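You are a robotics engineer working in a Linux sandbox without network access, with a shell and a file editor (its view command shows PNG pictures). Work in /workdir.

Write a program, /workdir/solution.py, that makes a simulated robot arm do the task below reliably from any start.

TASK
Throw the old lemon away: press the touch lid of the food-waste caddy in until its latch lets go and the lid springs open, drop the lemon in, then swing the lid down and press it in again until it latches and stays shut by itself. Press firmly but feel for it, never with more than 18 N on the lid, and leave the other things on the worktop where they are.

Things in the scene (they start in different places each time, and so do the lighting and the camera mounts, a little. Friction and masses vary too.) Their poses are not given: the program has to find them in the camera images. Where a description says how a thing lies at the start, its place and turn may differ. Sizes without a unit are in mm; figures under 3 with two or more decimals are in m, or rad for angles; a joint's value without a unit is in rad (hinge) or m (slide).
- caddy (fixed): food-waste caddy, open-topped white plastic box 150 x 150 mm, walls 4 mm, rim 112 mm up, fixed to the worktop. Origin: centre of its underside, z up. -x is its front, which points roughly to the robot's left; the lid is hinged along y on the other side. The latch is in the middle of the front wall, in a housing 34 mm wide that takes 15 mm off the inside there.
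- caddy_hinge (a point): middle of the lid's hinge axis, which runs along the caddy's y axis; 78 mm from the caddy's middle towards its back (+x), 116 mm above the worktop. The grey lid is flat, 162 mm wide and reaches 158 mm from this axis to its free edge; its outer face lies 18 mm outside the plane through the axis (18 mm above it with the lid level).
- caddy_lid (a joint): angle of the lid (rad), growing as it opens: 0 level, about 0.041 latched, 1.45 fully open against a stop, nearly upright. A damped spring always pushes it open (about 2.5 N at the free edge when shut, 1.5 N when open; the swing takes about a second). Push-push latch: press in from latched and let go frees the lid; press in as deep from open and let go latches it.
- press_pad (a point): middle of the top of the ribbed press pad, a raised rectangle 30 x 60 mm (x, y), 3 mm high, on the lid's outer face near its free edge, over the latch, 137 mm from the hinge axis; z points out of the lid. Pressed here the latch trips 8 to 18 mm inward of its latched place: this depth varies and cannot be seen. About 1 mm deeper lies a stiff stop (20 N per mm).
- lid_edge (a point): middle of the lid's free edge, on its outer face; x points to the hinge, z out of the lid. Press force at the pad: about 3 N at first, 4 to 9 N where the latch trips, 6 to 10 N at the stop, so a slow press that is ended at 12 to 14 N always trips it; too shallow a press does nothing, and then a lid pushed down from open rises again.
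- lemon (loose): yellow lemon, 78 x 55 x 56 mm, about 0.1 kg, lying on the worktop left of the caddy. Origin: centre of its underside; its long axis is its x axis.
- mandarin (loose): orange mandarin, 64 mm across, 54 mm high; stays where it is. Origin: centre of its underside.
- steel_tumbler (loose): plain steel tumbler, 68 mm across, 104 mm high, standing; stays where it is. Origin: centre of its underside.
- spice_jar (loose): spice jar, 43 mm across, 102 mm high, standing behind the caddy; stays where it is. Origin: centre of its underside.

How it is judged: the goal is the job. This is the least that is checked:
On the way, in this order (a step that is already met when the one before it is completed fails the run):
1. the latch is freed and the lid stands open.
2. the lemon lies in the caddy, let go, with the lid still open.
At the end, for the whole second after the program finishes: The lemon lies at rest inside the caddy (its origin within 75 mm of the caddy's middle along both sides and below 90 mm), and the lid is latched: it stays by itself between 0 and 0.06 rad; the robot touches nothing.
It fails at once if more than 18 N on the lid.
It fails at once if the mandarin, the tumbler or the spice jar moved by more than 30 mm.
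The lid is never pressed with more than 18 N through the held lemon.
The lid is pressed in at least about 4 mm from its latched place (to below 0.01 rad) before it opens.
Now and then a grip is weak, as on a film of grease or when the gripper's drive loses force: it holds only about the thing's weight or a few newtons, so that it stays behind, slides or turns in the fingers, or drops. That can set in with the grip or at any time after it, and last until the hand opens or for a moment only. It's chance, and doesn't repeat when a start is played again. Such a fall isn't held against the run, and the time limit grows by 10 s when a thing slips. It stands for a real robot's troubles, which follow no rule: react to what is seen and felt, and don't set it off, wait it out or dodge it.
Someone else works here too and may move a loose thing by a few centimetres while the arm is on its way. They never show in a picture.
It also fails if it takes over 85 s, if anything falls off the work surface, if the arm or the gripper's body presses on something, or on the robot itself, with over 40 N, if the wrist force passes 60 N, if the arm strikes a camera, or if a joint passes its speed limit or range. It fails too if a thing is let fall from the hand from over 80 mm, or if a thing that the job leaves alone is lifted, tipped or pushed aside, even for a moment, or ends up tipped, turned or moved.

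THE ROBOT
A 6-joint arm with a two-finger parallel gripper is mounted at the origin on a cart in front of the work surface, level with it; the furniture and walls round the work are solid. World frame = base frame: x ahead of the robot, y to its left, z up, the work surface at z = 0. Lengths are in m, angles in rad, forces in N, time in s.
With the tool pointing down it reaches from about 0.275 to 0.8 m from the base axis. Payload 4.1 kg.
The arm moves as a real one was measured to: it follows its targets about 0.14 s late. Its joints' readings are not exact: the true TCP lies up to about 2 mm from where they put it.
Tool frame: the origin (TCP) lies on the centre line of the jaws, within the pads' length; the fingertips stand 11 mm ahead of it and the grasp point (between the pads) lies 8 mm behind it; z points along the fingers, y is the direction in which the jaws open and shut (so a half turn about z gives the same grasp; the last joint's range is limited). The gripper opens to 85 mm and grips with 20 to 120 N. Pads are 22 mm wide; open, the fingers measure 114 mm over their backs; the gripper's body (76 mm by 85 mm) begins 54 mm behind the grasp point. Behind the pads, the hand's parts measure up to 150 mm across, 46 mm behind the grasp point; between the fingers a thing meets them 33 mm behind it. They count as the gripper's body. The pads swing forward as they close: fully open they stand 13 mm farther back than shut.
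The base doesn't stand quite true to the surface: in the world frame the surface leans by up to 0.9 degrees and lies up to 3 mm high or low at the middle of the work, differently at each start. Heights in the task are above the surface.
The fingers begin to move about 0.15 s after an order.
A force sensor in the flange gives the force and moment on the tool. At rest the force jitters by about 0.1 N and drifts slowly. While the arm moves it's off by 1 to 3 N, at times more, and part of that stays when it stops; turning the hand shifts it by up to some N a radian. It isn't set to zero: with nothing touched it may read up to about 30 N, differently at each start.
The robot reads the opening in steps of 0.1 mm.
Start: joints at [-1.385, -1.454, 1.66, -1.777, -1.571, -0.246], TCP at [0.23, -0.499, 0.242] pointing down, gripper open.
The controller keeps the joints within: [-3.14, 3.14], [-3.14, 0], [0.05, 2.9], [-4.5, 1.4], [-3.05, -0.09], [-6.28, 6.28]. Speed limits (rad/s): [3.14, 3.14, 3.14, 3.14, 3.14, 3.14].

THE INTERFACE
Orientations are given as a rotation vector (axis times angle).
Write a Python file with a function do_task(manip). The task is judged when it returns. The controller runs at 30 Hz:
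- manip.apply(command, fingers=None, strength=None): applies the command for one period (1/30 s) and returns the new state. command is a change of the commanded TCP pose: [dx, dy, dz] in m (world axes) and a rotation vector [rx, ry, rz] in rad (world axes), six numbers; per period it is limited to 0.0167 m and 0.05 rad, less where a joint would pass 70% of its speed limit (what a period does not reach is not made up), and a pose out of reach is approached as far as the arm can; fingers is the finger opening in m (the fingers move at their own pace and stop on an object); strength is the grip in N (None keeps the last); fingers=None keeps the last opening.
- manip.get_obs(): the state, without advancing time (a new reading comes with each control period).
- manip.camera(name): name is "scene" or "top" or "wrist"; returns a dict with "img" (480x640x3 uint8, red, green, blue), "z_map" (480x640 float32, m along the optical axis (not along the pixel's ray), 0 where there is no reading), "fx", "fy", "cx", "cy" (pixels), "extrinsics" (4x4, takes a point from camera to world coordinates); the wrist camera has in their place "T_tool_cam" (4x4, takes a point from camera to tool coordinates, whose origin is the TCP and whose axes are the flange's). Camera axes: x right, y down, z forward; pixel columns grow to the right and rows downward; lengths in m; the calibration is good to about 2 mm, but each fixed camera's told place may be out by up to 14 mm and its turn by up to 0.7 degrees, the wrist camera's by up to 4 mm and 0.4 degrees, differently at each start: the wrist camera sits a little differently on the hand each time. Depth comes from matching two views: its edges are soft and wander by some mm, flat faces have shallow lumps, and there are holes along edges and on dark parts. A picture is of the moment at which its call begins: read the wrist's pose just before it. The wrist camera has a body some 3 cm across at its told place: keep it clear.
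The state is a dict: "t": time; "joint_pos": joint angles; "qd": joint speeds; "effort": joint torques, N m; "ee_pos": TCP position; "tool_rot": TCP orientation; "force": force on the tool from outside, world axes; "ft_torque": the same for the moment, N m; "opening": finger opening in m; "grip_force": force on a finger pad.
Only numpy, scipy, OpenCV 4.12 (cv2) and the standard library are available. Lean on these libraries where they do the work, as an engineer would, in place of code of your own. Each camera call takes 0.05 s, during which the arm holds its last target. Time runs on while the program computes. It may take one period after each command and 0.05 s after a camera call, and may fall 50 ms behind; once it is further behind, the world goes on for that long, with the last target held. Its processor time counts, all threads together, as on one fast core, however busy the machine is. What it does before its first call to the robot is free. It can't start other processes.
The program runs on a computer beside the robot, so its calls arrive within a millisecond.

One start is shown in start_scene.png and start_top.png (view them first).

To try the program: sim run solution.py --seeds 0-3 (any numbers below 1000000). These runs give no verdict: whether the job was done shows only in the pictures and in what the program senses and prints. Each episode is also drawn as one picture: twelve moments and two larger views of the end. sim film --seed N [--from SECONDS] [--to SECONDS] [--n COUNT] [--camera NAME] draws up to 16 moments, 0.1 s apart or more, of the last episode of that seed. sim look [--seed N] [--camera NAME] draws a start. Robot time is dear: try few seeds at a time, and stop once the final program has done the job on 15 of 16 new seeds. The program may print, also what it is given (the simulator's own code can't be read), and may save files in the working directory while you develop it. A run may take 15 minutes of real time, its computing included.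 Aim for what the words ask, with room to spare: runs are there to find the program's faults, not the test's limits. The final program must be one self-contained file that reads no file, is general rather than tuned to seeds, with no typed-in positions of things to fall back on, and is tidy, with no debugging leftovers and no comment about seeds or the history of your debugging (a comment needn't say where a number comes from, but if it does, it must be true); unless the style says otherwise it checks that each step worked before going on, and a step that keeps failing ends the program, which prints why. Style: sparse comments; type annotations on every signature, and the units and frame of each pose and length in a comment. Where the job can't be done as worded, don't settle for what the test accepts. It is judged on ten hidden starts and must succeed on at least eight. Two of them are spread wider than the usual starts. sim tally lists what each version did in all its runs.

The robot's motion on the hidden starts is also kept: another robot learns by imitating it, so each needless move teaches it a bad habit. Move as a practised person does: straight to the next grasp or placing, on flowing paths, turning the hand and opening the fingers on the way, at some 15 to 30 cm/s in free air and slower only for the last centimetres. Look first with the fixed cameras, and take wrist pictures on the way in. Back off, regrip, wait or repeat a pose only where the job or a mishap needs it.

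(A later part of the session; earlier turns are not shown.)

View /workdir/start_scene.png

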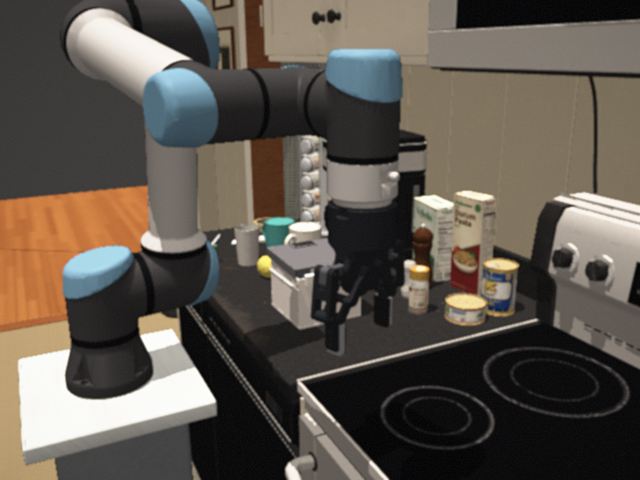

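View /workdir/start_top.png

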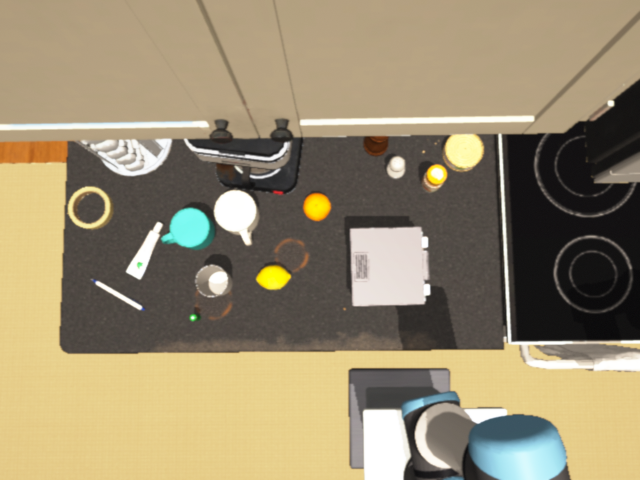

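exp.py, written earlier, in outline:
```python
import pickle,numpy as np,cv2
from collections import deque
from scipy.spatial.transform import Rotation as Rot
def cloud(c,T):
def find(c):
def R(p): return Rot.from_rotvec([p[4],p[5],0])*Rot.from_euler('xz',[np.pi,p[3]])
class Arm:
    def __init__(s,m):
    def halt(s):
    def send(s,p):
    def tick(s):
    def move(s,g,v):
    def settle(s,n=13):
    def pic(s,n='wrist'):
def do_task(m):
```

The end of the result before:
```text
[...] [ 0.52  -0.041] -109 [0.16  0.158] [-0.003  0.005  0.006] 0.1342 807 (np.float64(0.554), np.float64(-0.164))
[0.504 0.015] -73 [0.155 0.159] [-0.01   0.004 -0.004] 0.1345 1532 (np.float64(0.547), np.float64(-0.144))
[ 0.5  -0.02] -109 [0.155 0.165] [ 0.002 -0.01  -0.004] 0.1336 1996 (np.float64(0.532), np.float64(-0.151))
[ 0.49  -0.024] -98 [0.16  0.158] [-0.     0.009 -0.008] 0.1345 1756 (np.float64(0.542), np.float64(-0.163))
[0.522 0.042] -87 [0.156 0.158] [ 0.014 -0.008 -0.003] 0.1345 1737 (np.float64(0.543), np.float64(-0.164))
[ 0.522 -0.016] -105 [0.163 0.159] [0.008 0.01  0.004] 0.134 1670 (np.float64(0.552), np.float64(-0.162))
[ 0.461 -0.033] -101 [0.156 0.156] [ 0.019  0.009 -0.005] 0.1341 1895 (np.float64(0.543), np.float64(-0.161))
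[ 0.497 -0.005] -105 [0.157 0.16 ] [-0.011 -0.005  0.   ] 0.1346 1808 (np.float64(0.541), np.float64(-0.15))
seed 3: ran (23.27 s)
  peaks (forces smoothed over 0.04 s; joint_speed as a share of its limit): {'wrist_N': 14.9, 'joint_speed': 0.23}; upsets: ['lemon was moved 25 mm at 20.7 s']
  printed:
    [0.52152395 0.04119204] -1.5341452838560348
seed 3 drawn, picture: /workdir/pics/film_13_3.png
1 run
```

```bash
cd /workdir; cp data/exp.pkl data/exp3.pkl; python3 -c "import matplotlib" ; cat > v3.py <<'E'
import pickle,numpy as np,cv2
np.set_printoptions(precision=4,suppress=True,linewidth=200)
log,pics=pickle.load(open('data/exp.pkl','rb'))
f0=log[0][1]['force']
for i,(c,o) in enumerate(log):
    if i%10==0 or (o['force']-f0)[2]>8.5: print(i,round(o['t'],2),c[:3],((o['ee_pos']-c[:3])*1e3).round(2),(o['force']-f0).round(1),round(o['opening'],4),round(o['grip_force'],1))
ims=[]
for o,c in pics: ims.append(c['img'][...,::-1])
for k in(0,1,6):
    z=pics[k+(k<6)][1]['z_map'];h=cv2.applyColorMap(np.clip((z-.1)/.35*255,0,255).astype('u1'),cv2.COLORMAP_TURBO);h[z==0]=0;ims.append(h)
ims=ims[1:]
cv2.imwrite('a.png',cv2.resize(np.vstack([np.hstack(ims[i:i+3]) for i in range(0,12,3)]),None,fx=.8,fy=.8))
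E
python3 v3.py
```

View /workdir/a.png

```text
0 0.08 [ 0.2302 -0.4994  0.2423] [-0.03 -0.06 -0.  ] [0. 0. 0.] 0.0854 0.0
10 0.42 [ 0.2523 -0.4585  0.2418] [-13.46 -25.04   0.22] [-1.6  0.6 -1.9] 0.0566 0.0
20 0.75 [ 0.2964 -0.3766  0.2406] [-16.96 -32.46   0.56] [-0.8  0.2 -0.5] 0.0046 0.0
30 1.08 [ 0.3405 -0.2947  0.2395] [-16.94 -32.57   0.54] [-1.  -1.3 -3.4] 0.0 0.0
40 1.42 [ 0.3847 -0.2128  0.2384] [-16.94 -32.63   0.49] [-0.7 -0.3 -0.8] 0.0 0.0
50 1.75 [ 0.4288 -0.1308  0.2373] [-16.99 -32.75   0.46] [-1.1 -1.7  0.8] 0.0 0.0
60 2.08 [ 0.473  -0.0489  0.2362] [-17.05 -32.83   0.52] [-4.1 -0.3  0. ] 0.0 0.0
70 2.47 [0.5144 0.031  0.2329] [-13.54 -28.69   2.46] [-2.8 -2.  -0.3] 0.0 0.0
80 2.85 [0.52   0.084  0.2013] [  0.33 -15.57  11.94] [-0.9 -2.2 -0. ] 0.0 0.0
90 3.23 [0.5194 0.0992 0.1708] [ 0.11 -1.21  9.66] [-2.5 -2.5 -0.8] 0.0 0.0
100 3.57 [0.5194 0.0992 0.166 ] [-0.05 -0.    0.41] [-2.4 -1.7 -0.4] 0.0 0.0
110 3.9 [0.5194 0.0992 0.1657] [ 0.   -0.01  0.24] [-2.5 -1.7 -0.7] 0.0 0.0
120 4.23 [0.5194 0.0992 0.165 ] [-0.   -0.    0.27] [-2.6 -1.5 -0.4] 0.0 0.0
130 4.57 [0.5194 0.0992 0.1643] [-0.   -0.    0.27] [-3.1 -1.5 -0.1] 0.0 0.0
140 4.9 [0.5194 0.0992 0.1637] [-0.    0.01  0.26] [-3.5 -1.3 -0.3] 0.0 0.0
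150 5.23 [0.5194 0.0992 0.163 ] [-0.01  0.01  0.26] [-2.6 -1.3 -0.9] 0.0 0.0
160 5.57 [0.5194 0.0992 0.1623] [-0.01  0.    0.25] [-2.2 -1.3 -0.8] 0.0 0.0
170 5.9 [0.5194 0.0992 0.1617] [-0.   -0.    0.26] [-2.1 -1.3 -0.8] 0.0 0.0
180 6.23 [0.5194 0.0992 0.161 ] [-0.01  0.    0.25] [-2.2 -1.3 -0.5] 0.0 0.0
190 6.57 [0.5194 0.0992 0.1603] [-0.   -0.    0.27] [-1.9 -0.8  0.2] 0.0 0.0
200 6.9 [0.5194 0.0992 0.1597] [-0.    0.01  0.26] [-2.2 -1.2 -0.3] 0.0 0.0
210 7.23 [0.5194 0.0992 0.159 ] [-0.01 -0.    0.26] [-2.  -1.9 -0.1] 0.0 0.0
220 7.57 [0.5194 0.0992 0.1583] [-0.01 -0.    0.26] [-2.2 -1.9 -0.9] 0.0 0.0
230 7.9 [0.5194 0.0992 0.1577] [ 0.   -0.    0.27] [-2.5 -1.8 -0.4] 0.0 0.0
240 8.23 [0.5194 0.0992 0.157 ] [-0.   -0.    0.26] [-2.2 -1.8 -0.9] 0.0 0.0
250 8.57 [0.5194 0.0992 0.1563] [-0.   -0.    0.26] [-2.3 -1.8 -1.2] 0.0 0.0
260 8.9 [0.5194 0.0992 0.1557] [-0.01  0.01  0.26] [-2.4 -1.4 -1.2] 0.0 0.0
270 9.23 [0.5194 0.0992 0.155 ] [-0.01  0.    0.26] [-2.5 -1.4 -1.1] 0.0 0.0
280 9.57 [0.5194 0.0992 0.1543] [-0.   -0.    0.26] [-2.4 -1.7 -0.5] 0.0 0.0
290 9.9 [0.5194 0.0992 0.1537] [-0.01 -0.    0.26] [-2.5 -1.6 -0.4] 0.0 0.0
300 10.23 [0.5194 0.0992 0.153 ] [-0.   -0.    0.26] [-2.4 -2.  -0.6] 0.0 0.0
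310 10.57 [0.5194 0.0992 0.1523] [-0.01 -0.    0.26] [-2.8 -1.3 -0.8] 0.0 0.0
320 10.9 [0.5194 0.0992 0.1517] [-0.    0.01  0.26] [-2.6 -1.9 -0.9] 0.0 0.0
330 11.23 [0.5194 0.0992 0.151 ] [ 0.   -0.    0.27] [-2.5 -2.  -0.6] 0.0 0.0
340 11.57 [0.5194 0.0992 0.1503] [0.01 0.02 0.3 ] [-3.2 -1.2 -0.3] -0.0 0.4
350 11.9 [0.5194 0.0992 0.1497] [0.04 0.08 0.4 ] [-3.3 -1.   0.7] -0.0 1.1
360 12.23 [0.5194 0.0992 0.149 ] [0.05 0.15 0.42] [-3.3 -0.5  1.3] -0.0 1.1
370 12.57 [0.5194 0.0992 0.1483] [0.04 0.23 0.42] [-3.1  0.8  1.6] -0.0 1.3
380 12.9 [0.5194 0.0992 0.1477] [0.05 0.31 0.45] [-3.4  1.8  1.6] -0.0 1.4
390 13.23 [0.5194 0.0992 0.147 ] [0.07 0.34 0.47] [-3.4  1.6  1.8] -0.0 1.5
400 13.57 [0.5194 0.0992 0.1463] [0.08 0.37 0.49] [-3.4  2.6  1.9] -0.0 1.7
410 13.9 [0.5194 0.0992 0.1457] [0.08 0.42 0.51] [-3.4  2.8  2.5] -0.0 1.8
420 14.23 [0.5194 0.0992 0.145 ] [0.09 0.46 0.53] [-3.   3.5  2.8] -0.0 2.0
430 14.57 [0.5194 0.0992 0.1443] [0.11 0.49 0.57] [-3.3  3.6  3. ] -0.0 2.1
440 14.9 [0.5194 0.0992 0.1437] [0.12 0.54 0.58] [-4.2  3.7  3.2] -0.0 2.3
450 15.23 [0.5194 0.0992 0.143 ] [0.13 0.56 0.6 ] [-4.   3.5  3.6] -0.0 2.4
460 15.57 [0.5194 0.0992 0.1423] [0.14 0.59 0.63] [-3.2  3.1  4. ] -0.0 2.5
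470 15.9 [0.5194 0.0992 0.1417] [0.15 0.59 0.64] [-3.2  4.   4.6] -0.0 2.6
480 16.23 [0.5194 0.0992 0.141 ] [0.16 0.63 0.66] [-2.5  3.8  5.3] -0.0 2.7
490 16.57 [0.5194 0.0992 0.1403] [0.17 0.65 0.67] [-3.   3.9  5.2] -0.0 2.8
500 16.9 [0.5194 0.0992 0.1397] [0.18 0.67 0.68] [-3.6  4.8  5.2] -0.0 2.9
510 17.23 [0.5194 0.0992 0.139 ] [0.19 0.7  0.7 ] [-2.8  5.3  5.9] -0.0 3.1
520 17.57 [0.5194 0.0992 0.1383] [0.19 0.75 0.73] [-3.3  6.3  5.9] -0.0 3.2
530 17.9 [0.5194 0.0992 0.1377] [0.2  0.75 0.75] [-3.2  6.   6.2] -0.0 3.3
540 18.23 [0.5194 0.0992 0.137 ] [0.21 0.79 0.75] [-2.7  6.   6.6] -0.0 3.4
550 18.57 [0.5194 0.0992 0.1363] [0.22 0.81 0.78] [-2.2  5.9  6.9] -0.0 3.5
560 18.9 [0.5194 0.0992 0.1357] [0.24 0.82 0.79] [-2.6  6.4  7.3] -0.0 3.8
564 19.03 [0.5194 0.0992 0.1354] [0.25 0.84 0.86] [-3.4  6.4  8.7] -0.0 4.4
566 19.1 [0.5194 0.0992 0.1353] [0.26 0.86 0.89] [-3.5  6.6  8.8] -0.0 4.7
567 19.13 [0.5194 0.0992 0.1352] [0.26 0.86 0.9 ] [-3.8  7.1  9.1] -0.0 4.9
568 19.17 [0.5194 0.0992 0.1351] [0.27 0.87 0.93] [-3.8  6.6  9.4] -0.0 5.1
569 19.2 [0.5194 0.0992 0.1351] [0.27 0.87 0.94] [-3.9  6.6  9.4] -0.0 5.2
570 19.23 [0.5194 0.0992 0.135 ] [0.27 0.88 0.96] [-4.7  6.7 10. ] -0.0 5.4
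571 19.27 [0.5194 0.0992 0.1349] [0.27 0.88 0.98] [-5.   6.8 11. ] -0.0 5.5
572 19.3 [0.5194 0.0992 0.1349] [0.29 0.88 1.01] [-4.8  6.9 11.2] -0.0 5.7
573 19.33 [0.5194 0.0992 0.135 ] [0.28 0.88 0.81] [-5.   6.7 11.6] -0.0 5.9
574 19.37 [0.5194 0.0992 0.1351] [0.28 0.89 0.65] [-5.   6.8 11.5] -0.0 5.9
575 19.4 [0.5194 0.0992 0.1353] [0.29 0.89 0.52] [-4.8  6.5 11.1] -0.0 5.8
576 19.43 [0.5194 0.0992 0.1354] [0.28 0.89 0.42] [-4.7  6.4 11.1] -0.0 5.6
577 19.47 [0.5194 0.0992 0.1355] [0.28 0.88 0.34] [-4.4  6.8 10.2] -0.0 5.3
578 19.5 [0.5194 0.0992 0.1357] [0.27 0.87 0.28] [-4.3  6.1  9.5] -0.0 5.0
579 19.53 [0.5194 0.0992 0.1358] [0.26 0.87 0.22] [-4.   6.2  9. ] -0.0 4.6
580 19.57 [0.5194 0.0992 0.1359] [0.23 0.87 0.15] [-3.8  6.5  8. ] -0.0 4.3
590 19.9 [0.5193 0.1009 0.1436] [ 0.22 -0.87 -5.21] [-2.   1.4  5. ] -0.0 2.7
600 20.23 [0.5185 0.123  0.1737] [  0.57 -13.41 -11.96] [-3.9 -1.7  1.3] -0.0 2.2
610 20.57 [0.5169 0.1679 0.1982] [  0.74 -14.34  -7.74] [-0.7 -1.6 -0.5] 0.0 0.0
620 20.95 [0.5168 0.1711 0.2   ] [ 0.01 -0.16 -0.09] [-1.6 -1.8 -1.1] 0.0 0.0
630 21.33 [0.5168 0.1711 0.2   ] [-0. -0.  0.] [-1.9 -2.1 -1.4] 0.0 0.0
640 21.72 [0.5168 0.1711 0.2   ] [-0. -0.  0.] [-1.9 -2.  -1. ] 0.0 0.0
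Traceback (most recent call last):
  File "<string>", line 1, in <module>
    import matplotlib
ModuleNotFoundError: No module named 'matplotlib'
```

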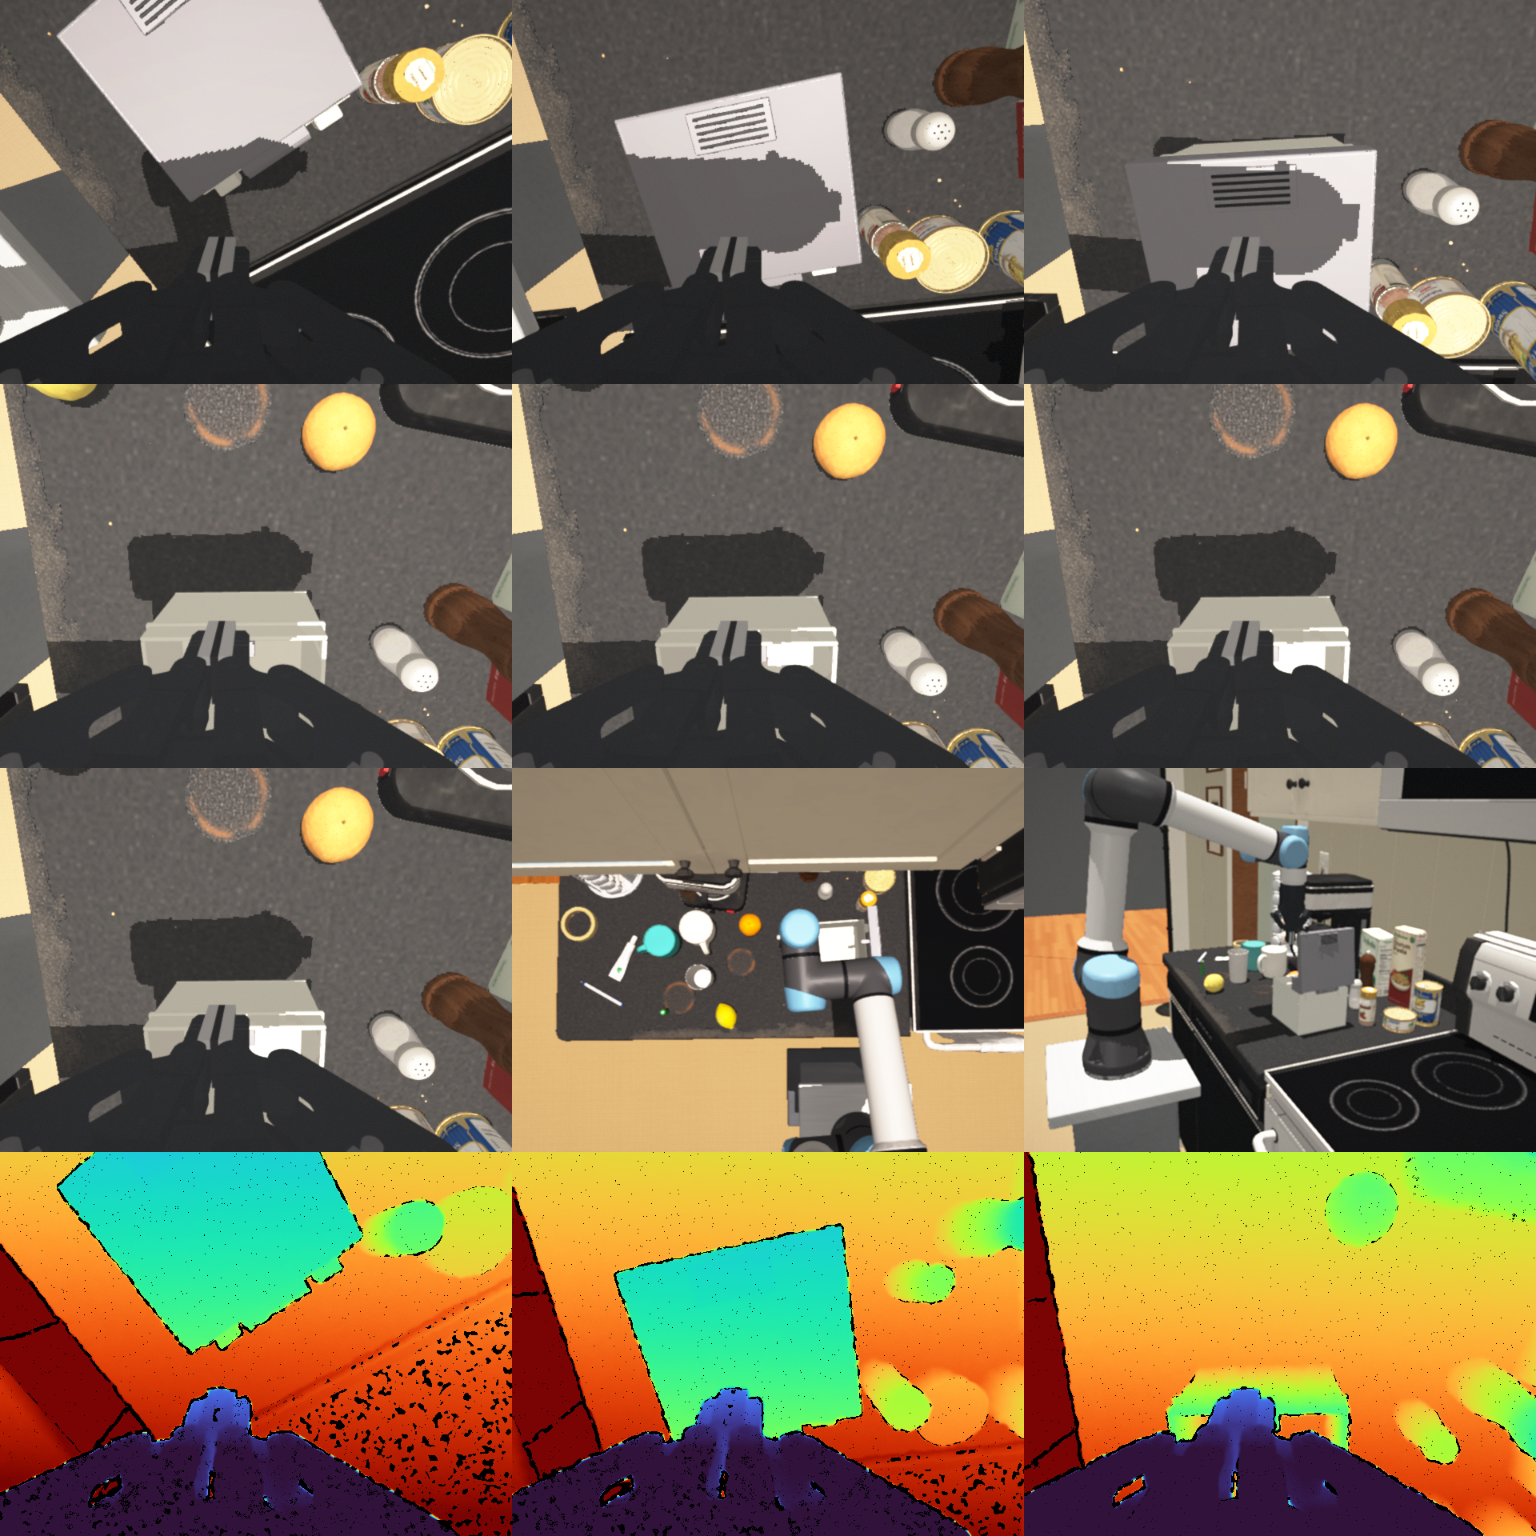

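```bash
cd /workdir; cat > v4.py <<'E'
import pickle,glob,numpy as np,cv2
from exp import *
np.set_printoptions(precision=3,suppress=True,linewidth=200)
def st(c):
    hsv=cv2.cvtColor(c['img'],cv2.COLOR_RGB2HSV)
    m=cv2.inRange(hsv,(8,110,70),(40,255,255))
    n,l,s,ce=cv2.connectedComponentsWithStats(m)
    for i in range(1,n):
        if 250<s[i,4]<9000 and s[i,4]>.55*s[i,2]*s[i,3] and ce[i][1]<330 and ce[i][0]>70: print('  ',ce[i].round(),s[i,4],*[np.percentile(hsv[l==i][:,k],[5,50,95]) for k in range(3)])
for f in glob.glob('data/s_*')[:6]:
    print(f);st(pickle.load(open(f,'rb'))['top'])
log,pics=pickle.load(open('data/exp3.pkl','rb'))
for k in(1,4,9):print(k);st(pics[k][1])
a=cv2.resize(pics[8][1]['img'][150:290,340:500],None,fx=5,fy=5,interpolation=2)
b=cv2.resize(pics[9][1]['img'][190:330,290:450],None,fx=5,fy=5,interpolation=2)
cv2.imwrite('a.png',np.hstack([a,b])[...,::-1])
E
python3 v4.py
```

View /workdir/a.png

```text
data/s_398202.pkl
   [415. 165.] 298 [14. 24. 28.] [117.  197.5 236. ] [147.55 253.   255.  ]
   [287. 189.] 679 [12. 23. 27.] [148. 255. 255.] [140. 255. 255.]
   [249. 276.] 701 [20. 29. 30.] [141. 235. 255.] [145. 254. 255.]
data/s_387434.pkl
   [314. 196.] 671 [13. 23. 28.] [158. 255. 255.] [116. 254. 255.]
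data/s_376465.pkl
   [308. 195.] 696 [12. 23. 28.] [148.5 255.  255. ] [110.75 254.   254.  ]
   [316. 310.] 729 [20. 28. 30.] [149.4 255.  255. ] [116. 254. 254.]
data/s_389946.pkl
   [310. 200.] 667 [12. 22. 27.] [147.3 246.  255. ] [119.6 253.  253. ]
   [283. 287.] 692 [21. 28. 30.] [142.  230.5 255. ] [123. 251. 253.]
data/s_400012.pkl
   [331. 200.] 700 [13. 22. 27.] [157.95 255.   255.  ] [117.95 254.   255.  ]
   [354. 266.] 724 [22. 28. 30.] [146. 248. 255.] [126. 252. 255.]
data/s_407016.pkl
   [302. 198.] 714 [13. 23. 27.] [152.6 255.  255. ] [118. 255. 255.]
   [326. 242.] 727 [21. 28. 30.] [149. 255. 255.] [120. 253. 255.]
1
4
   [81.  8.] 1229 [23. 24. 27.] [134. 148. 156.] [160. 225. 252.]
   [423.  59.] 6403 [15. 26. 29.] [112. 132. 163.] [211. 255. 255.]
9
   [275. 163.] 3107 [11. 12. 12.] [134. 156. 161.] [ 97. 102. 107.]
   [156. 229.] 5389 [12. 14. 15.] [149. 160. 166.] [191.4 236.  242. ]
   [237. 269.] 446 [22. 24. 29.] [115. 144. 161.] [116.75 214.   255.  ]
```

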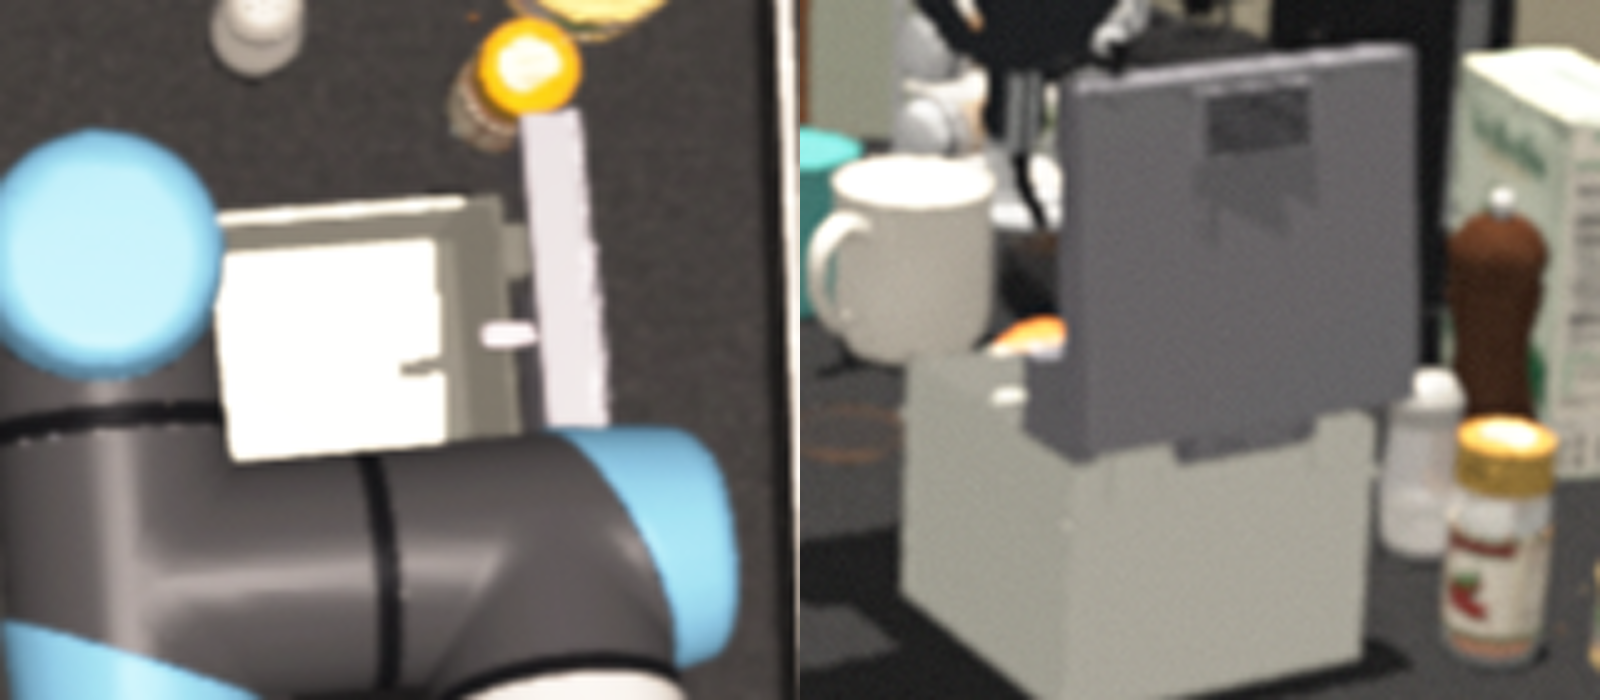

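```bash
cd /workdir; cat > solution.py <<'E'
"""Open the push-push caddy, drop the lemon in and latch the lid again.

Units: m, rad, N, s. World frame: the robot's base. Caddy frame: x to its back, z up.
A pose is the TCP's [x, y, z, yaw, tilt x, tilt y] in the world frame: the hand points down with
its x axis at yaw, and is then tilted by the rotation vector (tilt x, tilt y, 0).
"""
from collections import deque
from dataclasses import dataclass
from itertools import product
from typing import Any, Callable, Optional, Sequence

import cv2
import numpy as np
from scipy.optimize import least_squares
from scipy.spatial.transform import Rotation

Array = np.ndarray
Condition = Optional[Callable[[], bool]]

DT = 1 / 30  # s
FAST, TURN_RATE = 0.27, 1.3  # m/s, rad/s

HINGE = np.array([0.078, 0.0, 0.116])  # m, caddy frame
RIM, HALF_BOX = 0.112, 0.075  # m, caddy frame
LID_LENGTH, LID_HALF_WIDTH, LID_FACE = 0.158, 0.081, 0.018  # m from the hinge's middle, lid axes
PAD_REACH, PAD_FACE = 0.137, 0.021  # m from the hinge, along and out of the lid
LATCHED, OPEN = 0.041, 1.45  # lid angles, rad
PRESS_START, LET_GO = 0.11, 0.27  # lid angles at which a press begins and ends, rad
PRESS_FORCE, SPRING_FORCE = 12.0, 2.9  # N at the pad
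LEAN = 0.12  # rad, of the hand towards the caddy's front

LEMON_RADII = np.array([0.036, 0.0275, 0.028])  # m, lemon frame
TIP_EDGE = np.array([0.011, 0.0, 0.011])  # m, tool frame: the edge of the shut tips that presses
FULL_OPENING, GRIP = 0.085, 45.0  # m, N
GRASP_Z, DROP_Z, CARRY_Z = 0.018, 0.068, 0.185  # m, TCP above the worktop


class Failure(Exception):
    """A step that cannot be completed."""


def rotation(pose: Array) -> Rotation:
    return Rotation.from_rotvec([pose[4], pose[5], 0]) * Rotation.from_euler("xz", [np.pi, pose[3]])


def turn_z(angle: float) -> Array:
    c, s = np.cos(angle), np.sin(angle)
    return np.array([[c, -s, 0], [s, c, 0], [0, 0, 1]])


def backed(pose: Array, distance: float) -> Array:
    """The world pose drawn back along the fingers by distance (m)."""
    return pose - np.r_[rotation(pose).apply([0, 0, distance]), 0, 0, 0]


class Arm:
    """Leads a point along paths of world poses and commands its smoothed course."""

    WINDOW = np.hanning(13)[1:-1] / np.hanning(13).sum()

    def __init__(self, manip: Any) -> None:
        self.manip = manip
        self.obs = manip.get_obs()
        x_axis = Rotation.from_rotvec(self.obs["tool_rot"]).apply([1, 0, 0])
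        self.command = np.r_[self.obs["ee_pos"], np.arctan2(x_axis[1], x_axis[0]), 0, 0]
        self.fingers = FULL_OPENING
        self.halt()

    def halt(self) -> None:
        self.lead = self.command
        self.trail = deque([self.lead] * len(self.WINDOW), len(self.WINDOW))

    def send(self, pose: Array) -> None:
        turn = (rotation(pose) * rotation(self.command).inv()).as_rotvec()
        self.obs = self.manip.apply(np.r_[pose[:3] - self.command[:3], turn], self.fingers, GRIP)
        self.command = pose

    def follow(self, poses: Sequence[Array], until: Condition = None) -> bool:
        """One pose a period. True if the condition cut the motion short."""
        for pose in poses:
            if until and until():
                return True
            self.lead = pose
            self.trail.append(pose)
            self.send(self.WINDOW @ np.array(self.trail))
        return False

    def glide(self, poses: Sequence[Array], speed: float, blend: float = 0.0,
              until: Condition = None) -> bool:
        """Pass the poses at speed (m/s), rounding each corner over up to blend (m)."""
        corners = [self.lead, *poses]
        path = [corners[0]]
        for before, corner, after in zip(corners, corners[1:], corners[2:]):
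            a, b = (corner + (p - corner) * min(0.5, blend / (np.linalg.norm((p - corner)[:3]) + 1e-9))
                    for p in (before, after))
            path += [(1 - u) ** 2 * a + 2 * u * (1 - u) * corner + u ** 2 * b for u in np.linspace(0, 1, 7)]
        path = np.array(path + [corners[-1]])
        steps = np.diff(path, axis=0)
        times = np.r_[0, np.cumsum(np.maximum(np.linalg.norm(steps[:, :3], axis=1) / speed,
                                              np.linalg.norm(steps[:, 3:], axis=1) / TURN_RATE))]
        ticks = np.linspace(0, times[-1], int(np.ceil(times[-1] / DT)) + 1)[1:]
        return self.follow(np.array([np.interp(ticks, times, axis) for axis in path.T]).T, until)

    def settle(self, periods: int = len(WINDOW), until: Condition = None) -> bool:
        return self.follow([self.lead] * periods, until)


class View:
    """A picture as a grid of world points (m), with the hand masked out."""

    def __init__(self, arm: Arm, name: str) -> None:
        obs = arm.manip.get_obs()
        shot = arm.manip.camera(name)
        tool = np.eye(4)
        tool[:3, :3], tool[:3, 3] = Rotation.from_rotvec(obs["tool_rot"]).as_matrix(), obs["ee_pos"]
        to_world = tool @ shot["T_tool_cam"] if name == "wrist" else np.asarray(shot["extrinsics"])
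        stride = 1 if name == "top" else 2
        depth = shot["z_map"][::stride, ::stride]
        v, u = (np.arange(n, dtype=np.float32) * stride for n in depth.shape)
        rays = np.dstack([(u - shot["cx"]) / shot["fx"] * depth,
                          (v[:, None] - shot["cy"]) / shot["fy"] * depth, depth]).astype(np.float32)
        in_tool = cv2.transform(rays, (np.linalg.inv(tool) @ to_world)[:3])
        hand = cv2.inRange(in_tool, (-0.045, -0.085, -0.3), (0.045, 0.085, -0.03))
        hand |= cv2.inRange(in_tool, (-0.02, -0.065, -0.03), (0.02, 0.065, 0.016))
        self.hand = cv2.dilate(hand, np.ones((9, 9), np.uint8)) > 0
        self.valid = (depth > 0) & ~self.hand
        self.points = cv2.transform(rays, to_world[:3])
        self.hsv = cv2.cvtColor(np.ascontiguousarray(shot["img"][::stride, ::stride]), cv2.COLOR_RGB2HSV)

    def citrus(self) -> Array:
        return self.valid & (cv2.inRange(self.hsv, (8, 90, 50), (38, 255, 255)) > 0)


@dataclass
class Caddy:
    origin: Array  # m, world frame
    yaw: float  # rad, world frame

    def local(self, points: Array) -> Array:
        """World points in the caddy frame (m)."""
        return (points - self.origin) @ turn_z(self.yaw)

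    def pose(self, x: float, z: float, lean: float = LEAN, duck: float = 0.0) -> Array:
        """World pose at (x, 0, z) (m, caddy frame), leant to the front and ducked to the robot (rad)."""
        axes = turn_z(self.yaw)
        return np.r_[self.origin + axes @ [x, 0, z], self.yaw + np.pi, (axes @ [duck, -lean, 0])[:2]]

    def on_pad(self, angle: float, duck: float = 0.0) -> Array:
        """World pose with the shut fingertips on the pad of a lid at angle (rad)."""
        c, s = np.cos(angle), np.sin(angle)
        raised = np.clip((angle - LET_GO) / (OPEN - LET_GO), 0, 1)
        pose = self.pose(HINGE[0] - PAD_REACH * c + PAD_FACE * s, HINGE[2] + PAD_REACH * s + PAD_FACE * c,
                         LEAN * (1 - raised), duck * raised)
        pose[:3] -= rotation(pose).apply(TIP_EDGE)
        return pose


@dataclass
class Lemon:
    centre: Array  # m, world frame
    yaw: float  # rad, of its long axis, world frame

    def gap(self, points: Array) -> Array:
        """Rough distance (m) of world points from the peel."""
        scaled = (points - self.centre) @ turn_z(self.yaw) / LEMON_RADII
        return (np.linalg.norm(scaled, axis=1) - 1) * LEMON_RADII[1]


def thin(points: Array, count: int) -> Array:
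    return points[::max(1, len(points) // count)]


def heights(points: Array, plane: Array) -> Array:
    """Heights (m) of world points above the plane z = a x + b y + c."""
    return points[..., 2] - points[..., 0] * plane[0] - points[..., 1] * plane[1] - plane[2]


def on_plane(xy: Array, plane: Array, height: float = 0.0) -> Array:
    """The world point (m) at xy and the given height above the plane."""
    return np.r_[xy, xy @ plane[:2] + plane[2] + height]


def fit_worktop(view: View) -> Array:
    """The worktop as z = a x + b y + c (m, world frame)."""
    points = view.points[::4, ::4][view.valid[::4, ::4]]
    points = points[(np.abs(points[:, 2]) < 0.04) & (points[:, 0] > 0.2)]
    if len(points) < 100:
        raise Failure("the worktop is not in view")
    near = points
    for tolerance in (0.012, 0.006, 0.004, 0.003, 0.003):
        plane = np.linalg.lstsq(np.c_[near[:, :2], np.ones(len(near))], near[:, 2], rcond=None)[0]
        near = points[np.abs(heights(points, plane)) < tolerance]
    return plane


def lid_outlines(view: View, plane: Array) -> list[tuple[Array, Array]]:
    """Pixel rows and columns round each patch that lies as high as the latched lid."""
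    level = HINGE[2] + LID_FACE + LATCHED * LID_LENGTH / 2
    mask = view.valid & (np.abs(heights(view.points, plane) - level) < 0.014)
    mask = cv2.morphologyEx(mask.astype(np.uint8), cv2.MORPH_OPEN, np.ones((3, 3), np.uint8))
    contours = cv2.findContours(mask, cv2.RETR_EXTERNAL, cv2.CHAIN_APPROX_NONE)[0]
    return [(c[:, 0, 1], c[:, 0, 0]) for c in contours if cv2.contourArea(c) > 2000]


def find_caddy(view: View, plane: Array) -> Caddy:
    boxes = [cv2.minAreaRect(view.points[pixels][:, :2].copy()) for pixels in lid_outlines(view, plane)]
    misfits = [np.abs(np.subtract(size, LID_LENGTH)).max() for _, size, _ in boxes]
    if not boxes or min(misfits) > 0.035:
        raise Failure("no shut caddy is in view")
    centre, _, degrees = boxes[int(np.argmin(misfits))]
    # Of the square's four sides, the front is the one that faces the robot's left.
    return Caddy(on_plane(np.array(centre), plane), np.radians((degrees + 45) % 90 - 135))


def refine_caddy(view: View, plane: Array, guess: Caddy) -> Optional[Caddy]:
    """Fit the lid's free edge and sides to a close view."""
    hidden = view.hand.astype(np.uint8)
    hidden[[0, -1]] = hidden[:, [0, -1]] = 1
    hidden = cv2.dilate(hidden, np.ones((7, 7), np.uint8)) > 0
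    edge = np.vstack([np.empty((0, 3))] + [view.points[p][~hidden[p]] for p in lid_outlines(view, plane)])
    local = guess.local(edge)
    edge = thin(edge[(local[:, 0] < 0.045) & (np.abs(local[:, :2]).max(axis=1) < 0.125)], 150)
    if len(edge) < 60:
        return None

    def beyond_sides(p: Array) -> Array:
        x, y, _ = Caddy(np.r_[p[:2], 0], p[2]).local(edge).T
        return np.array([HINGE[0] - LID_LENGTH - x, y - LID_HALF_WIDTH, -y - LID_HALF_WIDTH])

    fit = least_squares(lambda p: beyond_sides(p).max(axis=0), [*guess.origin[:2], guess.yaw],
                        loss="soft_l1", f_scale=0.002, x_scale=[1, 1, 10], ftol=1e-3, max_nfev=25).x
    front, left, right = (np.abs(beyond_sides(fit)) < 0.003).sum(axis=1)
    if min(front, left + right) < 20:
        return None
    return Caddy(on_plane(fit[:2], plane), fit[2])


def lid_seen_at(view: View, caddy: Caddy, angle: float, tolerance: float) -> bool:
    """Whether the lid's outer half is seen at angle (rad), to within tolerance (m)."""
    x, y, z = (caddy.local(view.points[view.valid]) - HINGE).T
    along = z * np.sin(angle) - x * np.cos(angle)
    outward = z * np.cos(angle) + x * np.sin(angle)
    on_face = (np.abs(outward - LID_FACE) < tolerance) & (np.abs(y) < 0.07) & (np.abs(along - 0.115) < 0.035)
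    return on_face.sum() > 150


def find_lemon(view: View, plane: Array) -> Optional[Lemon]:
    mask = view.citrus()
    points, colours = view.points[mask], view.hsv[mask]
    height = heights(points, plane)
    low = (height > -0.01) & (height < 0.075) & (np.abs(points[:, :2]).max(axis=1) < 0.85)
    points, colours, height = points[low], colours[low], height[low]
    # Seen from above, the fruits' tops stay apart even where the fruits touch.
    tops = points[height > 0.035]
    cell = 0.004  # m
    rows, columns = ((tops[:, :2] + 0.85) / cell).astype(int).T
    grid = np.zeros((430, 430), np.uint8)
    grid[rows, columns] = 1
    count, labels, stats, _ = cv2.connectedComponentsWithStats(grid)
    best, best_hue = None, 20.0
    for label in range(1, count):
        if not 0.0009 < stats[label, cv2.CC_STAT_AREA] * cell ** 2 < 0.0045:
            continue
        top = tops[labels[rows, columns] == label]
        near = colours[np.linalg.norm(points[:, :2] - top[:, :2].mean(axis=0), axis=1) < 0.038]
        # Overexposed orange looks yellow, so the hue is read from the darkest pixels.
        hue = np.median(near[np.argsort(near[:, 1] * -0.1 + near[:, 2])[:max(10, len(near) // 8)], 0])
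        if hue > best_hue and np.percentile(heights(top, plane), 90) > 0.045:
            best, best_hue = top, hue
    if best is None:
        return None
    middle = best[:, :2].mean(axis=0)
    axis = np.linalg.eigh(np.cov(best[:, :2].T))[1][:, 1]
    peel = thin(best, 250)

    def lemon_at(p: Array) -> Lemon:
        return Lemon(on_plane(p[:2], plane, p[2]), p[3])

    fit = least_squares(lambda p: lemon_at(p).gap(peel), [*middle, LEMON_RADII[2], np.arctan2(axis[1], axis[0])],
                        loss="soft_l1", f_scale=0.002, x_scale=[1, 1, 1, 50], ftol=1e-3, max_nfev=12).x
    return Lemon(on_plane(fit[:2], plane, LEMON_RADII[2]), fit[3])


def lemon_inside(view: View, caddy: Caddy) -> bool:
    local = caddy.local(view.points[view.citrus()])
    inside = (np.abs(local[:, :2]).max(axis=1) < HALF_BOX - 0.006) & (np.abs(local[:, 2] - 0.05) < 0.035)
    return inside.sum() > 40


def obstacles_round(lemon: Lemon, view: View, plane: Array) -> Array:
    """World points (m) of whatever stands near the lemon."""
    points = view.points[::2, ::2][view.valid[::2, ::2]]
    height = heights(points, plane)
    near = np.abs(points[:, :2] - lemon.centre[:2]).max(axis=1) < 0.18
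    points = points[near & (height > 0.012) & (height < 0.36)]
    level = np.c_[points[:, :2], np.full(len(points), lemon.centre[2])]
    points = points[lemon.gap(level) > 0.009]
    voxels = np.round(points / 0.006).astype(int) @ [1, 1 << 10, 1 << 20]
    return points[np.unique(voxels, return_index=True)[1]]


def clearance(pose: Array, opening: float, obstacles: Array) -> float:
    """Least gap (m) between world points and the hand as it comes straight in to the pose."""
    x, y, z = rotation(pose).apply(obstacles - pose[:3], inverse=True).T
    half = opening / 2
    # Fingers, links, knuckles, cranks, body, camera: middle x, half x, half y, front z (m, tool frame).
    parts = [(0, 0.012, half + 0.0145, 0.006), (0, 0.016, half + 0.024, -0.03), (0, 0.02, half + 0.033, -0.042),
             (0, 0.02, 0.07, -0.08), (0, 0.04, 0.045, -0.06), (0.065, 0.03, 0.035, -0.11)]
    return min(np.maximum(np.maximum(np.abs(x - mid) - a, np.abs(y) - b), z - front).min(initial=1.0)
               for mid, a, b, front in parts)


def plan_grasp(lemon: Lemon, obstacles: Array, yaw_now: float, yaw_next: float) -> tuple[Array, float]:
    """The plainest grasp across the lemon that clears its neighbours: world pose and opening (m)."""
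    options = []
    nearest = yaw_next + (lemon.yaw - yaw_next + np.pi / 2) % np.pi - np.pi / 2
    for flip, skew, roll, opening in product((-np.pi, 0, np.pi), (0, -0.2, 0.2, -0.4, 0.4),
                                             (0, -0.18, 0.18, -0.36, 0.36), (FULL_OPENING, 0.076, 0.069)):
        yaw = nearest + flip + skew
        if abs(yaw - yaw_next) < 2.6:
            cost = (35 * skew ** 2 + 16 * abs(roll) + 13000 * (FULL_OPENING - opening) ** 2
                    + 2 * abs(yaw - yaw_now) + 0.5 * abs(yaw - yaw_next))
            options.append((cost, yaw, roll, opening))
    best, best_cost, best_gap = None, np.inf, -np.inf
    for cost, yaw, roll, opening in sorted(options):
        if cost >= best_cost:
            break
        lift = GRASP_Z - LEMON_RADII[2] + 0.03 * abs(roll)
        pose = backed(np.r_[lemon.centre, yaw, roll * np.cos(yaw), roll * np.sin(yaw)], lift)
        if not 0.275 < np.linalg.norm(backed(pose, 0.35)[:2]) < 0.8:
            continue
        gap = clearance(pose, opening, obstacles)
        cost += 1200 * max(0.0, 0.012 - gap)
        if cost < best_cost:
            best, best_cost, best_gap = (pose, opening), cost, gap
    if best_gap < -0.003:
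        raise Failure("the lemon cannot be reached without pushing something aside")
    return best


class Job:
    def __init__(self, manip: Any) -> None:
        self.arm = Arm(manip)
        self.top = View(self.arm, "top")
        self.top_plane = self.plane = fit_worktop(self.top)
        self.top_caddy = self.caddy = find_caddy(self.top, self.plane)
        self.top_lemon = find_lemon(self.top, self.plane)
        if self.top_lemon is None:
            raise Failure("no lemon is in view")
        scene = View(self.arm, "scene")
        points = scene.points[scene.valid]
        # Furniture that hangs as high as the wrist (m, world frame).
        self.overhead = points[(np.abs(points[:, 2] - 0.58) < 0.1) & (points[:, 0] > self.arm.command[0] + 0.2)]
        self.held = 0.0  # m, opening on the lemon

    def from_top(self, points: Array) -> Array:
        """Points from the top camera, corrected by the close view of the caddy (m, world frame)."""
        moved = points + self.caddy.origin - self.top_caddy.origin
        moved[..., 2] += heights(points, self.top_plane) - heights(moved, self.plane)
        return moved

    def overhang(self, y: float) -> float:
        """World x (m) at which the overhead furniture begins, near world y (m)."""
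        x = self.overhead[np.abs(self.overhead[:, 1] - y) < 0.11, 0]
        return float(np.partition(x, 40)[40]) if len(x) > 40 else np.inf

    def reach_pad(self) -> None:
        arm = self.arm
        arm.fingers = 0.0
        above = self.caddy.pose(-0.01, 0.245)
        above[0] = min(above[0], self.overhang(above[1] - 0.1) - 0.055)
        arm.glide([above, (above + self.caddy.on_pad(PRESS_START)) / 2], FAST, 0.03)
        for _ in range(4):
            arm.settle(3)
            view = View(arm, "wrist")
            plane = fit_worktop(view)
            caddy = refine_caddy(view, plane, self.caddy)
            if caddy:
                self.caddy, self.plane = caddy, plane
                return
        raise Failure("the wrist camera does not find the lid's edges")

    def press(self, preload: float, limit: float) -> None:
        """Press along the lid's arc until the force is limit (N), then let go.

        preload (N) is the lid's push on the fingers as the press begins.
        """
        arm, caddy = self.arm, self.caddy
        arm.glide([caddy.on_pad(PRESS_START)], 0.12)
        arm.settle(len(arm.WINDOW) - 2)
        angle, push, early = PRESS_START, 0.0, []
        while push < limit and angle > -0.16:
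            # The stop is stiff and the arm lags, so creep wherever the stop may lie (m/s).
            speed = min(np.interp(angle, [0.005, 0.04], [0.005, 0.018]),
                        np.interp(push, [7.0, 7.5, 10.5], [0.018, 0.005, 0.0028]))
            angle -= speed * DT / PAD_REACH
            arm.send(caddy.on_pad(angle))
            if len(early) < 9:
                early.append(arm.obs["force"])
                continue
            force = arm.obs["force"] - np.median(early[3:], axis=0) + [0, 0, preload]
            push = max(force[2], np.linalg.norm(force) - 2.0)
        for back in (0.005, 0.008, 0.011):
            arm.send(caddy.on_pad(angle + back))
        arm.halt()
        arm.glide([caddy.on_pad(a) for a in np.linspace(angle + 0.03, LET_GO, 5)], 0.12)
        print(f"pressed {(LATCHED - angle) * PAD_REACH * 1000:.1f} mm deep with {push:.1f} N")
        if push < limit:
            raise Failure("the press did not meet the lid's stop")

    def lid_stays_shut(self) -> bool:
        arm = self.arm
        clear = self.caddy.on_pad(LET_GO - 0.04)[2]
        arm.settle(20, lambda: arm.obs["ee_pos"][2] > clear)
        return lid_seen_at(View(arm, "wrist"), self.caddy, LATCHED, 0.005)

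    def open_lid(self) -> None:
        self.reach_pad()
        for attempt in range(3):
            self.press(0.0, PRESS_FORCE + 0.8 * attempt)
            self.arm.glide([self.caddy.pose(-0.12, 0.195)], 0.2)
            if not self.lid_stays_shut():
                return
            self.arm.glide([self.caddy.on_pad(LET_GO)], 0.2)
        raise Failure("the latch does not let go")

    def look_for_lemon(self) -> tuple[Optional[Lemon], Array]:
        """The lemon and the world points round it (m), from the wrist camera."""
        view = View(self.arm, "wrist")
        lemon = find_lemon(view, self.plane)
        return lemon, obstacles_round(lemon, view, self.plane) if lemon else np.empty((0, 3))

    def reach_lemon(self, lemon: Lemon, known: Array) -> Optional[Array]:
        """Bring the open fingers round the lemon, watching it on the way. Returns the world pose."""
        arm, yaw_next = self.arm, self.caddy.yaw + np.pi
        grasp, arm.fingers = plan_grasp(lemon, known, arm.lead[3], yaw_next)
        arm.glide([backed(grasp, 0.175), backed(grasp, 0.125)], FAST, 0.04)
        for _ in range(4):
            arm.settle(8, lambda: np.linalg.norm((arm.obs["ee_pos"] - arm.lead[:3])[:2]) < 0.04)
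            lemon, near = self.look_for_lemon()
            if lemon is None:
                return None
            grasp, arm.fingers = plan_grasp(lemon, np.vstack([known, near]), arm.lead[3], yaw_next)
            arm.glide([backed(grasp, 0.095), backed(grasp, 0.042)], 0.18, 0.01)
            again = find_lemon(View(arm, "wrist"), self.plane)
            if again and np.linalg.norm(again.centre - lemon.centre) < 0.008:
                arm.glide([grasp], 0.11)
                arm.settle(7)
                return grasp
            arm.glide([backed(grasp, 0.115)], 0.2)
        return None

    def grip(self) -> bool:
        arm = self.arm
        arm.fingers = 0.0
        arm.settle(8)
        for _ in range(30):
            self.held = arm.obs["opening"]
            arm.settle(2)
            if abs(arm.obs["opening"] - self.held) < 0.0005:
                break
        self.held = arm.obs["opening"]
        return 0.04 < self.held < 0.08

    def slipped(self) -> bool:
        return self.arm.obs["opening"] < min(self.held, 2 * LEMON_RADII[1]) - 0.009

    def carry(self, grasp: Array) -> bool:
        """Take the lemon from the world pose grasp into the caddy and let go. False if it is lost."""
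        arm = self.arm
        drop = self.caddy.pose(-0.002, DROP_Z)
        path = [backed(grasp, CARRY_Z - GRASP_Z), backed(drop, CARRY_Z - DROP_Z), backed(drop, 0.06)]
        if arm.glide(path, FAST, 0.06, self.slipped):
            return False
        free = np.array(arm.obs["force"])

        def blocked() -> bool:
            return arm.obs["force"][2] - free[2] > 9

        if arm.glide([drop], 0.15, until=blocked) or arm.settle(8, blocked):
            arm.halt()
            if self.caddy.local(arm.command[:3])[2] > DROP_Z + 0.025:
                arm.glide([backed(drop, CARRY_Z - DROP_Z)], 0.15)
                raise Failure("the way into the caddy is blocked")
        arm.fingers = min(self.held + 0.012, FULL_OPENING)
        arm.settle(25, lambda: arm.obs["opening"] > arm.fingers - 0.004)
        arm.glide([backed(drop, 0.15)], 0.22)
        return True

    def find_again(self) -> Optional[Lemon]:
        """Where a lost lemon has come to rest, or None if that is in the caddy."""
        arm = self.arm
        arm.glide([backed(arm.lead, max(0.0, CARRY_Z - heights(arm.lead[:3], self.plane)))], 0.2)
        arm.fingers = FULL_OPENING
        last = None
        for attempt in range(24):
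            arm.settle(6)
            view = View(arm, "wrist")
            if lemon_inside(view, self.caddy):
                return None
            lemon = find_lemon(view, self.plane) or self.seen_from_afar()
            if lemon and np.abs(self.caddy.local(lemon.centre)[:2]).max() < HALF_BOX:
                return None
            if lemon and last and np.linalg.norm(lemon.centre - last.centre) < 0.004:
                return lemon
            if lemon is None and attempt % 6 == 3:
                x = -0.005 if attempt % 12 == 3 else -0.2
                arm.glide([self.caddy.pose(x - 0.015, 0.23)], FAST)
            last = lemon
        raise Failure("the lemon is lost")

    def seen_from_afar(self) -> Optional[Lemon]:
        lemon = find_lemon(View(self.arm, "top"), self.top_plane)
        return lemon and Lemon(self.from_top(lemon.centre), lemon.yaw)

    def bin_lemon(self) -> None:
        arm = self.arm
        known = self.from_top(obstacles_round(self.top_lemon, self.top, self.top_plane))
        lemon = Lemon(self.from_top(self.top_lemon.centre), self.top_lemon.yaw)
        for _ in range(5):
            grasp = self.reach_lemon(lemon, known)
            if grasp is not None and self.grip():
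                if not lid_seen_at(View(arm, "scene"), self.caddy, OPEN, 0.035):
                    arm.fingers = self.held + 0.012
                    raise Failure("the lid does not stand open")
                if self.carry(grasp) and lemon_inside(View(arm, "wrist"), self.caddy):
                    return
            elif grasp is not None:
                arm.fingers = 0.069
            print(f"the lemon is not where it should be at {arm.obs['t']:.1f} s; looking for it")
            lemon = self.find_again()
            if lemon is None:
                return
        raise Failure("the lemon keeps getting away")

    def close_lid(self) -> None:
        arm, caddy = self.arm, self.caddy
        arm.fingers = 0.0
        behind = caddy.on_pad(OPEN + 0.17)
        # Duck the wrist, 0.2 m above the TCP, away from the overhead furniture.
        duck = float(np.clip((behind[0] + 0.08 - self.overhang(behind[1])) / 0.2, 0, 0.5))
        over = HINGE[2] + LID_LENGTH + 0.038  # m, caddy frame
        arm.glide([caddy.pose(-0.015, over, LEAN / 2, duck / 2), caddy.pose(0.125, over, 0, duck),
                   caddy.on_pad(OPEN + 0.17, duck)], 0.22, 0.05)
        arm.glide([caddy.on_pad(a, duck) for a in np.linspace(OPEN + 0.1, OPEN - 0.1, 3)], 0.08)
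        arm.glide([caddy.on_pad(a, duck) for a in np.linspace(OPEN - 0.2, LET_GO, 12)], 0.15)
        for attempt in range(3):
            self.press(SPRING_FORCE, PRESS_FORCE + 0.8 * attempt)
            if self.lid_stays_shut():
                return
        raise Failure("the lid does not latch")


def do_task(manip: Any) -> None:
    cv2.setNumThreads(1)
    job = None
    try:
        job = Job(manip)
        job.open_lid()
        job.bin_lemon()
        job.close_lid()
        print("the lemon is in the caddy and the lid is latched")
    except Failure as failure:
        print(f"stopped: {failure}")
    if job:
        job.arm.settle()
E
cat > dbg_tail.py <<'E'

_do=do_task
def do_task(m):
    import pickle
    log=[];pics=[]
    class W:
        def get_obs(s): return m.get_obs()
        def apply(s,c,f=None,st=None):
            o=m.apply(c,f,st);log.append((c,f,o));return o
        def camera(s,n):
            o=m.get_obs();c=m.camera(n);pics.append((n,o,c));return c
    g=globals()
    def wrap(n):
        f=g[n]
        def w(*a):
            r=f(*a);print(f"{m.get_obs()['t']:.2f}",n,r,*( [round(clearance(r[0],r[1],a[1]),4)] if n=='plan_grasp' else []));return r
        g[n]=w
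    np.set_printoptions(precision=4,suppress=True,legacy='1.25')
    for n in('find_caddy','refine_caddy','find_lemon','plan_grasp','lid_seen_at','lemon_inside'):wrap(n)
    try:_do(W())
    finally:
        k=int(abs(pics[0][2]['extrinsics'][0,3])*1e6);print('log',k)
        pickle.dump((log,pics),open(f'data/r_{k}.pkl','wb'))
E
cat > off.py <<'E'
import pickle,glob,time
from solution import *
np.set_printoptions(precision=3,suppress=True,legacy='1.25')
class M:
    def __init__(s,d):s.d=d
    def get_obs(s):return s.d['obs']
    def camera(s,n):return s.d[n]
if __name__=='__main__':
  for f in sorted(glob.glob('data/s_*')):
    t=time.process_time();j=Job(M(pickle.load(open(f,'rb'))));t1=time.process_time()
    ob=obstacles_round(j.top_lemon,j.top,j.plane);g=plan_grasp(j.top_lemon,ob,1.57,1.57);t2=time.process_time()
    b=j.caddy.on_pad(1.62)
    print(f[7:13],j.top_lemon,g,round(clearance(*g,ob),3),len(ob),b[:2],round(j.overhang(b[1]),3),round(t1-t,3),round(t2-t1,3))
  log,pics=pickle.load(open('data/exp3.pkl','rb'))
  V=lambda k,n:View(Arm(M({'obs':pics[k][0],n:pics[k][1]})),n)
  v=V(0,'top');c=find_caddy(v,fit_worktop(v));print(c)
  for k in(1,2,3):
    t=time.process_time();v=V(k,'wrist');p=fit_worktop(v);print(p,refine_caddy(v,p,c),time.process_time()-t,lid_seen_at(v,c,LATCHED,.005))
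  print(lid_seen_at(V(4,'wrist'),c,LATCHED,.005),lid_seen_at(V(9,'scene'),c,OPEN,.035),find_lemon(V(5,'wrist'),p))
E
OPENBLAS_NUM_THREADS=1 python3 off.py
```

```text
358629 Lemon(centre=array([0.429, 0.248, 0.022]), yaw=-2.9746685261850585) (array([0.429, 0.248, 0.012, 0.167, 0.   , 0.   ]), 0.085) 0.072 264 [ 0.46  -0.129] 0.533 0.063 0.011
370687 Lemon(centre=array([0.526, 0.157, 0.021]), yaw=1.2116477963467387) (array([0.526, 0.157, 0.011, 1.212, 0.   , 0.   ]), 0.085) 0.037 980 [ 0.472 -0.139] 0.55 0.044 0.007
375735 Lemon(centre=array([0.364, 0.328, 0.027]), yaw=-3.0839556755475592) (array([0.364, 0.328, 0.017, 0.058, 0.   , 0.   ]), 0.085) 0.015 241 [ 0.528 -0.074] 0.538 0.037 0.007
Traceback (most recent call last):
  File "/workdir/off.py", line 10, in <module>
    t=time.process_time();j=Job(M(pickle.load(open(f,'rb'))));t1=time.process_time()
                            ~~~^^^^^^^^^^^^^^^^^^^^^^^^^^^^^^
  File "/workdir/solution.py", line 349, in __init__
    raise Failure("no lemon is in view")
solution.Failure: no lemon is in view
```

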